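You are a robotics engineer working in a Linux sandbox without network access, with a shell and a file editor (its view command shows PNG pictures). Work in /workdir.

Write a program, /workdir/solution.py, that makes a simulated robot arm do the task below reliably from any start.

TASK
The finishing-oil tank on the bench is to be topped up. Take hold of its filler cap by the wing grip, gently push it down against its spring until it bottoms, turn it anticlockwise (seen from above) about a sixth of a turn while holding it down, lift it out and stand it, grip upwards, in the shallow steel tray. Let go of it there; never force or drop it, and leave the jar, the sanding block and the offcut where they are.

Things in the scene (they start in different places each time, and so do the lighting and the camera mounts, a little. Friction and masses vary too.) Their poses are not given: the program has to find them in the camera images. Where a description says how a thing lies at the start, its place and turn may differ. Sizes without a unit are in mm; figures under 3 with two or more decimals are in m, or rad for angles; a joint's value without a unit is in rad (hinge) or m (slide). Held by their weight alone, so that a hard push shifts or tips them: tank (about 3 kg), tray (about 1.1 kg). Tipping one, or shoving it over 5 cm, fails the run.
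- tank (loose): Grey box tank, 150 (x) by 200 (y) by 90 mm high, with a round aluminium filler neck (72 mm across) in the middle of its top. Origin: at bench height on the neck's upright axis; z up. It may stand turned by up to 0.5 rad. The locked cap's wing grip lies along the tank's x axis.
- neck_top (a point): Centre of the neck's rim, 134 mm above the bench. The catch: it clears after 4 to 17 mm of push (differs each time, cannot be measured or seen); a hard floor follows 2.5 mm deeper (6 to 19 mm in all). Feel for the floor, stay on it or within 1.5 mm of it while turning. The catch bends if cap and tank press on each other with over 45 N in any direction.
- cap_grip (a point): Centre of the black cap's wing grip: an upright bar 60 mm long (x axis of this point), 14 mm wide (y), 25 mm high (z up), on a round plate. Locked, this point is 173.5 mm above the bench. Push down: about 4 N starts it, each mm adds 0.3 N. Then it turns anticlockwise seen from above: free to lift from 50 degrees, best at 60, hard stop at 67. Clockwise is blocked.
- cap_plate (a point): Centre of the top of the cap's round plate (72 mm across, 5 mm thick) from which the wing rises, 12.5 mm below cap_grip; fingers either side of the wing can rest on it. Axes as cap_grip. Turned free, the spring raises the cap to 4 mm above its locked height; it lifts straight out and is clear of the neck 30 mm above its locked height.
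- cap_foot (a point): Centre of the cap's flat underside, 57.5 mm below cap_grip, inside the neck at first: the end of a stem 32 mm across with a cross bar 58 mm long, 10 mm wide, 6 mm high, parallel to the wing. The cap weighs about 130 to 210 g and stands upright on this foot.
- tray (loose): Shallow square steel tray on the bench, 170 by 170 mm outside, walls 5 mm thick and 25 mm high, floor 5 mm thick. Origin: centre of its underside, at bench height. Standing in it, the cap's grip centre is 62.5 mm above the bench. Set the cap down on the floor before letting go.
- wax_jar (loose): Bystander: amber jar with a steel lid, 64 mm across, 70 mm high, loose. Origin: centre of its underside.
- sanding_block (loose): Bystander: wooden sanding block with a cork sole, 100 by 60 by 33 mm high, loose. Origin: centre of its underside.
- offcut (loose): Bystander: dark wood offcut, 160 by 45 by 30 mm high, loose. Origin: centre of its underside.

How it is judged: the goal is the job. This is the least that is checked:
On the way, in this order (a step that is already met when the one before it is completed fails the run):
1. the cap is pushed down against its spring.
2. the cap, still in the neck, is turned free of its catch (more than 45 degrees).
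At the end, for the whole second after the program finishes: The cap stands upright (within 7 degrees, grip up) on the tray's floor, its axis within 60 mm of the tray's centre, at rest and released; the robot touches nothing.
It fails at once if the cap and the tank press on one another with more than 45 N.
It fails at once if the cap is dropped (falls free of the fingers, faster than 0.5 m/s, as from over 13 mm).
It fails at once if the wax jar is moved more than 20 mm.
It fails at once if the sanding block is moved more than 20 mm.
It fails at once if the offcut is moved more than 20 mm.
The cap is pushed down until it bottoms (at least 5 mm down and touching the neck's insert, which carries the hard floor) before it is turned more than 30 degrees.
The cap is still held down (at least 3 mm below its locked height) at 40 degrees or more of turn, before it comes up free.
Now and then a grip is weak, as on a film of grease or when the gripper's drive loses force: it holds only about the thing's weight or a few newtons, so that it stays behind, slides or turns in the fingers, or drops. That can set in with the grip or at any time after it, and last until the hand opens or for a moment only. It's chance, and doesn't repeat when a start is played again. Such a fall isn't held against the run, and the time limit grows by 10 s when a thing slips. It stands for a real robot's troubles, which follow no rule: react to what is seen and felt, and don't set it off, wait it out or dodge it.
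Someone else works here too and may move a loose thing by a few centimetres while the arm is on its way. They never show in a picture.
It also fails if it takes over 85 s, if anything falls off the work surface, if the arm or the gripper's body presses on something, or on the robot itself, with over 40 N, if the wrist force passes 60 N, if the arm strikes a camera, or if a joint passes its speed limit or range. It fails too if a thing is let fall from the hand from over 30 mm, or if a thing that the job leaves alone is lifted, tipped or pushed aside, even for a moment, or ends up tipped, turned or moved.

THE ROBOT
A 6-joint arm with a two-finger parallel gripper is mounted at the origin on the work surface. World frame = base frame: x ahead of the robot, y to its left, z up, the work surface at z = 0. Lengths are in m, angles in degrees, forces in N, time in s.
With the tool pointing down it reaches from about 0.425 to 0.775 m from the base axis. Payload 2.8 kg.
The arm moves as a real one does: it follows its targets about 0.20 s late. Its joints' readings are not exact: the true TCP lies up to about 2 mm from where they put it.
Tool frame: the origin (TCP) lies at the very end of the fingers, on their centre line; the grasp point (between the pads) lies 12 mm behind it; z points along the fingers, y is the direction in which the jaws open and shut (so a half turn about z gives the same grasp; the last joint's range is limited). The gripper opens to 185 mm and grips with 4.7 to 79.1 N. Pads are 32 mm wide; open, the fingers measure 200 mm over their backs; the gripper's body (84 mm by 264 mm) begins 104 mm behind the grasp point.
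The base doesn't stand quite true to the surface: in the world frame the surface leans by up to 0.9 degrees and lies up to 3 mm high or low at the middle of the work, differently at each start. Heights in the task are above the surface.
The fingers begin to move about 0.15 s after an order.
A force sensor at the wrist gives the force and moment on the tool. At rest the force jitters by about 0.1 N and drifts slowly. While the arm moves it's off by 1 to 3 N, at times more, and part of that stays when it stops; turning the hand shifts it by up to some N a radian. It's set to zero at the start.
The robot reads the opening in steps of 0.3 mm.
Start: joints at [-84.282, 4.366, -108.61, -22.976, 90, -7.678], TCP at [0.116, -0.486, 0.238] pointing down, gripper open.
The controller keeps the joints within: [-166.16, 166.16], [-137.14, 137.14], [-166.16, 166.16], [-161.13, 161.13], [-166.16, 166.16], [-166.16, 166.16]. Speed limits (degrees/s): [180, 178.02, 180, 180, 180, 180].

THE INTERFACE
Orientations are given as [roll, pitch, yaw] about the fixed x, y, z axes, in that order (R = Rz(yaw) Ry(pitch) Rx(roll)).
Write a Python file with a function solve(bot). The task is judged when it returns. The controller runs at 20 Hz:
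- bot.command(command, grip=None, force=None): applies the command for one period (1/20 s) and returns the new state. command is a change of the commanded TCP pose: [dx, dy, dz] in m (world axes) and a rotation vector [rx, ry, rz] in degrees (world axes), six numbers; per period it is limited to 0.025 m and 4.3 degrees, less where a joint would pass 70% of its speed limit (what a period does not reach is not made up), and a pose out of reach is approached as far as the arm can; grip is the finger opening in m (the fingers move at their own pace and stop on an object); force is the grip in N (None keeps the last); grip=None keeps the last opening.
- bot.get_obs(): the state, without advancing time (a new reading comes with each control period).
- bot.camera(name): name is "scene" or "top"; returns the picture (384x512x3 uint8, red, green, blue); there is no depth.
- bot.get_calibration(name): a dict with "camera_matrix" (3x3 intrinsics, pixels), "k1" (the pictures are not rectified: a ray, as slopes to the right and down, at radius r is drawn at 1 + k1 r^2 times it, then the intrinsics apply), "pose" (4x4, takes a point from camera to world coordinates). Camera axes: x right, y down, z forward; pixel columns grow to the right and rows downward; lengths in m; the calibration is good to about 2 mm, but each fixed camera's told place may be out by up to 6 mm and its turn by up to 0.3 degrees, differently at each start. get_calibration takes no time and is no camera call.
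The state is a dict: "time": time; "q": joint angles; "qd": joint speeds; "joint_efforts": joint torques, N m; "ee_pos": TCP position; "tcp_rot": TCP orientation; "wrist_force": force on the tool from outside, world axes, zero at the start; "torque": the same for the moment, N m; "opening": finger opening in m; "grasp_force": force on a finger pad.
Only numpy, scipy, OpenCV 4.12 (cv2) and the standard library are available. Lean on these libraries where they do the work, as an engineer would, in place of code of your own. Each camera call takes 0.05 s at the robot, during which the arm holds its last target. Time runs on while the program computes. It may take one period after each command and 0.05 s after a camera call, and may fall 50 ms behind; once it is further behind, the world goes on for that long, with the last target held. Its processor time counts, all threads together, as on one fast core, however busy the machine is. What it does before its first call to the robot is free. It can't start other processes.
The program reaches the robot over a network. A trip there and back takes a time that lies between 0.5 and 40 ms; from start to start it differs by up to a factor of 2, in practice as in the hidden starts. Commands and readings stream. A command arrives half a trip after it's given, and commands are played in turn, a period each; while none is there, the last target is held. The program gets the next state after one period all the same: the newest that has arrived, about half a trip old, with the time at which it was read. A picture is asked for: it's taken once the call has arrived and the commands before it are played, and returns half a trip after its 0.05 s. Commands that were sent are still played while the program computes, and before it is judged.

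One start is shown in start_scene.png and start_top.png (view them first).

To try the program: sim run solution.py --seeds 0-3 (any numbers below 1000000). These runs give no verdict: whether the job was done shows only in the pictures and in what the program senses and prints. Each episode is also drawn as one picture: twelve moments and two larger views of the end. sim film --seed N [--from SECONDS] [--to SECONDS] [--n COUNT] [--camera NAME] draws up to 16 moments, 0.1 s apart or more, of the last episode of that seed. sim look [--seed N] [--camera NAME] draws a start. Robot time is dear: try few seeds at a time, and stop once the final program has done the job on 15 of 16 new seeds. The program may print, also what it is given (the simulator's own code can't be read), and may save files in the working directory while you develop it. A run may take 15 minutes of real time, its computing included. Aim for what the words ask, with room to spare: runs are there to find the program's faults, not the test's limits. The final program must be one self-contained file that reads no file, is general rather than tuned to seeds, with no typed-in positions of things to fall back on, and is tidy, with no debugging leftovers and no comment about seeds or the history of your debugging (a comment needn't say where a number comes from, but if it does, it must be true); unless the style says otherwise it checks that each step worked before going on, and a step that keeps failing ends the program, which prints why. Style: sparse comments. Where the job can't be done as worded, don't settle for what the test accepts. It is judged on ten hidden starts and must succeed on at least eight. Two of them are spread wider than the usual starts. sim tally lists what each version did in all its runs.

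View /workdir/start_scene.png

View /workdir/start_top.png

```bash
cd /workdir; ls -la; sim --help; sim run --help; sim look --help; sim film --help; python3 -V; nproc
```

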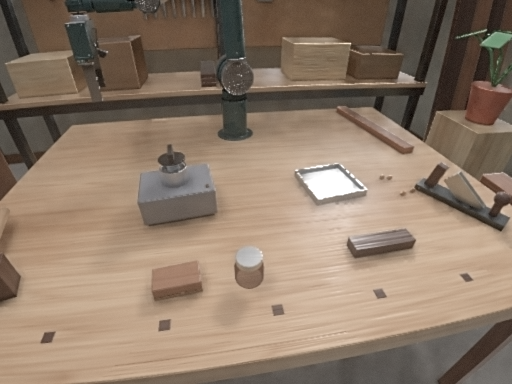

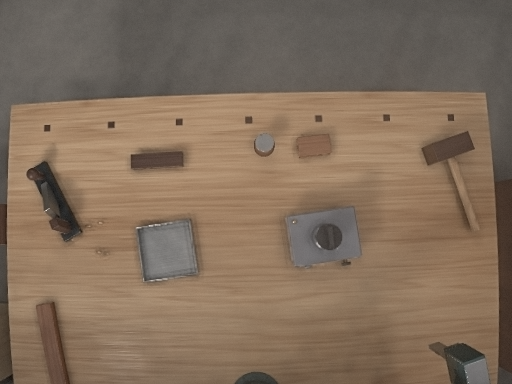

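```text
total 488
drwxr-xr-x  3 agent agent   4096 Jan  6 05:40 .
drwxr-xr-x 23 root  root    4096 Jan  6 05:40 ..
drwxr-xr-x  2 agent agent   4096 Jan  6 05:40 pics
-rw-r--r--  1 agent agent 252472 Jan  1  1970 start_scene.png
-rw-r--r--  1 agent agent 229606 Jan  1  1970 start_top.png
usage: sim [-h] {run,look,film,tally} ...

positional arguments:
  {run,look,film,tally}

options:
  -h, --help            show this help message and exit
usage: sim run [-h] [--seeds SEEDS] [--film] program

positional arguments:
  program

options:
  -h, --help     show this help message and exit
  --seeds SEEDS
  --film
usage: sim look [-h] [--seed SEED] [--camera CAMERA]

options:
  -h, --help       show this help message and exit
  --seed SEED
  --camera CAMERA
usage: sim film [-h] [--seed SEED] [--from START] [--to STOP] [--n N]
                [--camera CAMERA]

options:
  -h, --help       show this help message and exit
  --seed SEED
  --from START
  --to STOP
  --n N
  --camera CAMERA
Python 3.13.15
4
```

```bash
cd /workdir; mkdir -p data; cat > grab.py <<'E'
import numpy as np, pickle, time, os
def solve(bot):
    d={}
    for n in ("scene","top"):
        d[n]=[bot.camera(n) for _ in range(2)]; d[n+"_cal"]=bot.get_calibration(n)
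    d["obs"]=bot.get_obs()
    k=len(os.listdir("/workdir/data"))
    pickle.dump(d,open("/workdir/data/g%d.pkl"%time.time_ns(),"wb"))
    print(d["obs"]); print(d["scene_cal"],d["top_cal"])
E
sim run grab.py --seeds 0-1; ls data pics; sim look --seed 2 --camera top; python3 -c "import matplotlib" 
```

```text
seed 0: ran (1.54 s)
  peaks (forces smoothed over 0.04 s; joint_speed as a share of its limit): {'wrist_N': 0.02, 'joint_speed': 0.0}
  printed:
    {'time': 0.2417, 'q': array([ -84.28286296,    4.39934315, -108.65954579,  -22.94522307,
             90.00049715,   -7.67788239]), 'qd': array([-0.04501373,  0.05775077, -0.04262114,  0.0655569 , -0.14134124,
            0.02291703]), 'joint_efforts': array([-5.85331244e-02, -2.92196859e+01,  1.81662197e+01, -5.39797000e+00,
            4.37054364e-03, -7.32200735e-02]), 'ee_pos': array([ 0.11580266, -0.48590129,  0.23768665]), 'tcp_rot': array([-1.79984321e+02,  1.12580414e-01, -7.66049657e+01]), 'wrist_force': array([-0.0041578 ,  0.02161698,  0.01984123]), 'torque': array([-0.00874383,  0.00636133,  0.00267832]), 'grasp_force': 0.0, 'opening': 0.184704}
    {'camera_matrix': array([[275.53542193,   0.        , 253.20687473],
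           [  0.        , 275.53542193, 190.298556  ],
           [  0.        ,   0.        ,   1.        ]]), 'k1': -0.06632966567736419, 'pose': array([[ 0.13400917,  0.58815932, -0.79756514,  1.13122342],
           [ 0.99088118, -0.06815734,  0.11622849, -0.08046627],
           [ 0.01400095, -0.80586797, -0.59192971,  0.50879474],
           [ 0.        ,  0.        ,  0.        ,  1.        ]])} {'camera_matrix': array([[412.35017087,   0.        , 254.47977203],
           [  0.        , 412.35017087, 192.22849051],
           [  0.        ,   0.        ,   1.        ]]), 'k1': -0.14862794878661514, 'pose': array([[-0.00735161, -0.99668463,  0.08102908,  0.52490572],
           [-0.99995366,  0.00783095,  0.00559948, -0.02371629],
           [-0.00621545, -0.08098416, -0.99669601,  1.26202463],
           [ 0.        ,  0.        ,  0.        ,  1.        ]])}
seed 1: ran (1.54 s)
  peaks (forces smoothed over 0.04 s; joint_speed as a share of its limit): {'wrist_N': 0.02, 'joint_speed': 0.0}
  printed:
    {'time': 0.2417, 'q': array([ -84.28145499,    4.39976737, -108.65930039,  -22.94710668,
             89.99903586,   -7.67663672]), 'qd': array([-0.13399829, -0.05323578,  0.06625643,  0.02270853,  0.00416855,
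           -0.03113956]), 'joint_efforts': array([ 3.27308815e-01, -2.05830355e+01,  1.81062358e+01, -5.38905974e+00,
            6.56210169e-03,  3.49346475e-02]), 'ee_pos': array([ 0.11580856, -0.48590978,  0.23769194]), 'tcp_rot': array([-1.79985999e+02,  1.11086445e-01, -7.66048038e+01]), 'wrist_force': array([0.0176941 , 0.05360939, 0.05266956]), 'torque': array([-0.00999079,  0.00436087,  0.00198932]), 'grasp_force': 0.0, 'opening': 0.184704}
    {'camera_matrix': array([[275.53542193,   0.        , 253.20687473],
           [  0.        , 275.53542193, 190.298556  ],
           [  0.        ,   0.        ,   1.        ]]), 'k1': -0.06632966567736419, 'pose': array([[ 0.18865215,  0.53468669, -0.82372356,  1.13964988],
           [ 0.98202989, -0.09822048,  0.1611522 , -0.09724805],
           [ 0.00525942, -0.83932287, -0.54360782,  0.46188724],
           [ 0.        ,  0.        ,  0.        ,  1.        ]])} {'camera_matrix': array([[412.35017087,   0.        , 254.47977203],
           [  0.        , 412.35017087, 192.22849051],
           [  0.        ,   0.        ,   1.        ]]), 'k1': -0.14862794878661514, 'pose': array([[-2.01458285e-02, -9.96700772e-01,  7.86238933e-02,
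             5.22990199e-01],
           [-9.99795999e-01,  2.01975557e-02, -1.37355180e-04,
            -1.55323118e-03],
           [-1.45110845e-03, -7.86106211e-02, -9.96904341e-01,
             1.28154337e+00],
           [ 0.00000000e+00,  0.00000000e+00,  0.00000000e+00,
             1.00000000e+00]])}
2 run
data:
g1799214069583399295.pkl
g1799214069590519870.pkl

pics:
picture: /workdir/pics/look_1.png
Traceback (most recent call last):
  File "<string>", line 1, in <module>
    import matplotlib
ModuleNotFoundError: No module named 'matplotlib'
```

```bash
cd /workdir; sim run grab.py --seeds 2-13 | grep -c ran; ls pics; cat > v.py <<'E'
import pickle,glob,cv2,numpy as np
D=[pickle.load(open(f,'rb')) for f in sorted(glob.glob('data/g*.pkl'))]
for n in ("top","scene"):
    ims=[d[n][0][...,::-1] for d in D[:12]]
    cv2.imwrite(f'pics/all_{n}.png',np.vstack([np.hstack(ims[i:i+3]) for i in range(0,12,3)]))
for d in D: print(d['scene_cal']['pose'][:3,3].round(3),d['top_cal']['pose'][:3,3].round(3),d['top_cal']['k1'], np.std(d['top'][0].astype(float)-d['top'][1]))
E
python3 v.py
```

View /workdir/pics/all_top.png

View /workdir/pics/all_scene.png

```text
12
look_1.png
[ 1.14  -0.097  0.462] [ 0.523 -0.002  1.282] -0.14862794878661514 2.1682094700409786
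[ 1.131 -0.08   0.509] [ 0.525 -0.024  1.262] -0.14862794878661514 2.086455135364522
[ 1.149 -0.075  0.493] [5.150e-01 1.000e-03 1.285e+00] -0.14862794878661514 2.2861628104120655
[ 1.138 -0.095  0.491] [ 0.517 -0.007  1.271] -0.14862794878661514 2.2341490141585414
[ 1.152 -0.059  0.492] [ 0.519 -0.012  1.288] -0.14862794878661514 2.1040350379616815
[ 1.142 -0.088  0.499] [ 0.512 -0.008  1.283] -0.14862794878661514 2.1511233186849443
[ 1.138 -0.083  0.496] [ 0.558 -0.02   1.277] -0.14862794878661514 2.2421513374746316
[ 1.122 -0.099  0.472] [ 0.495 -0.027  1.265] -0.14862794878661514 2.0965417401327873
[ 1.167 -0.076  0.464] [0.546 0.007 1.276] -0.14862794878661514 2.4522989162618907
[ 1.143 -0.067  0.474] [0.53  0.004 1.285] -0.14862794878661514 2.11367541404323
[ 1.139 -0.074  0.487] [ 0.557 -0.02   1.293] -0.14862794878661514 2.269731015170222
[ 1.123 -0.057  0.492] [ 0.507 -0.004  1.288] -0.14862794878661514 2.1245254959736752
[ 1.16  -0.077  0.491] [ 0.553 -0.011  1.288] -0.14862794878661514 2.209499595804529
[ 1.133 -0.067  0.509] [0.514 0.013 1.274] -0.14862794878661514 2.1064013888844113
```

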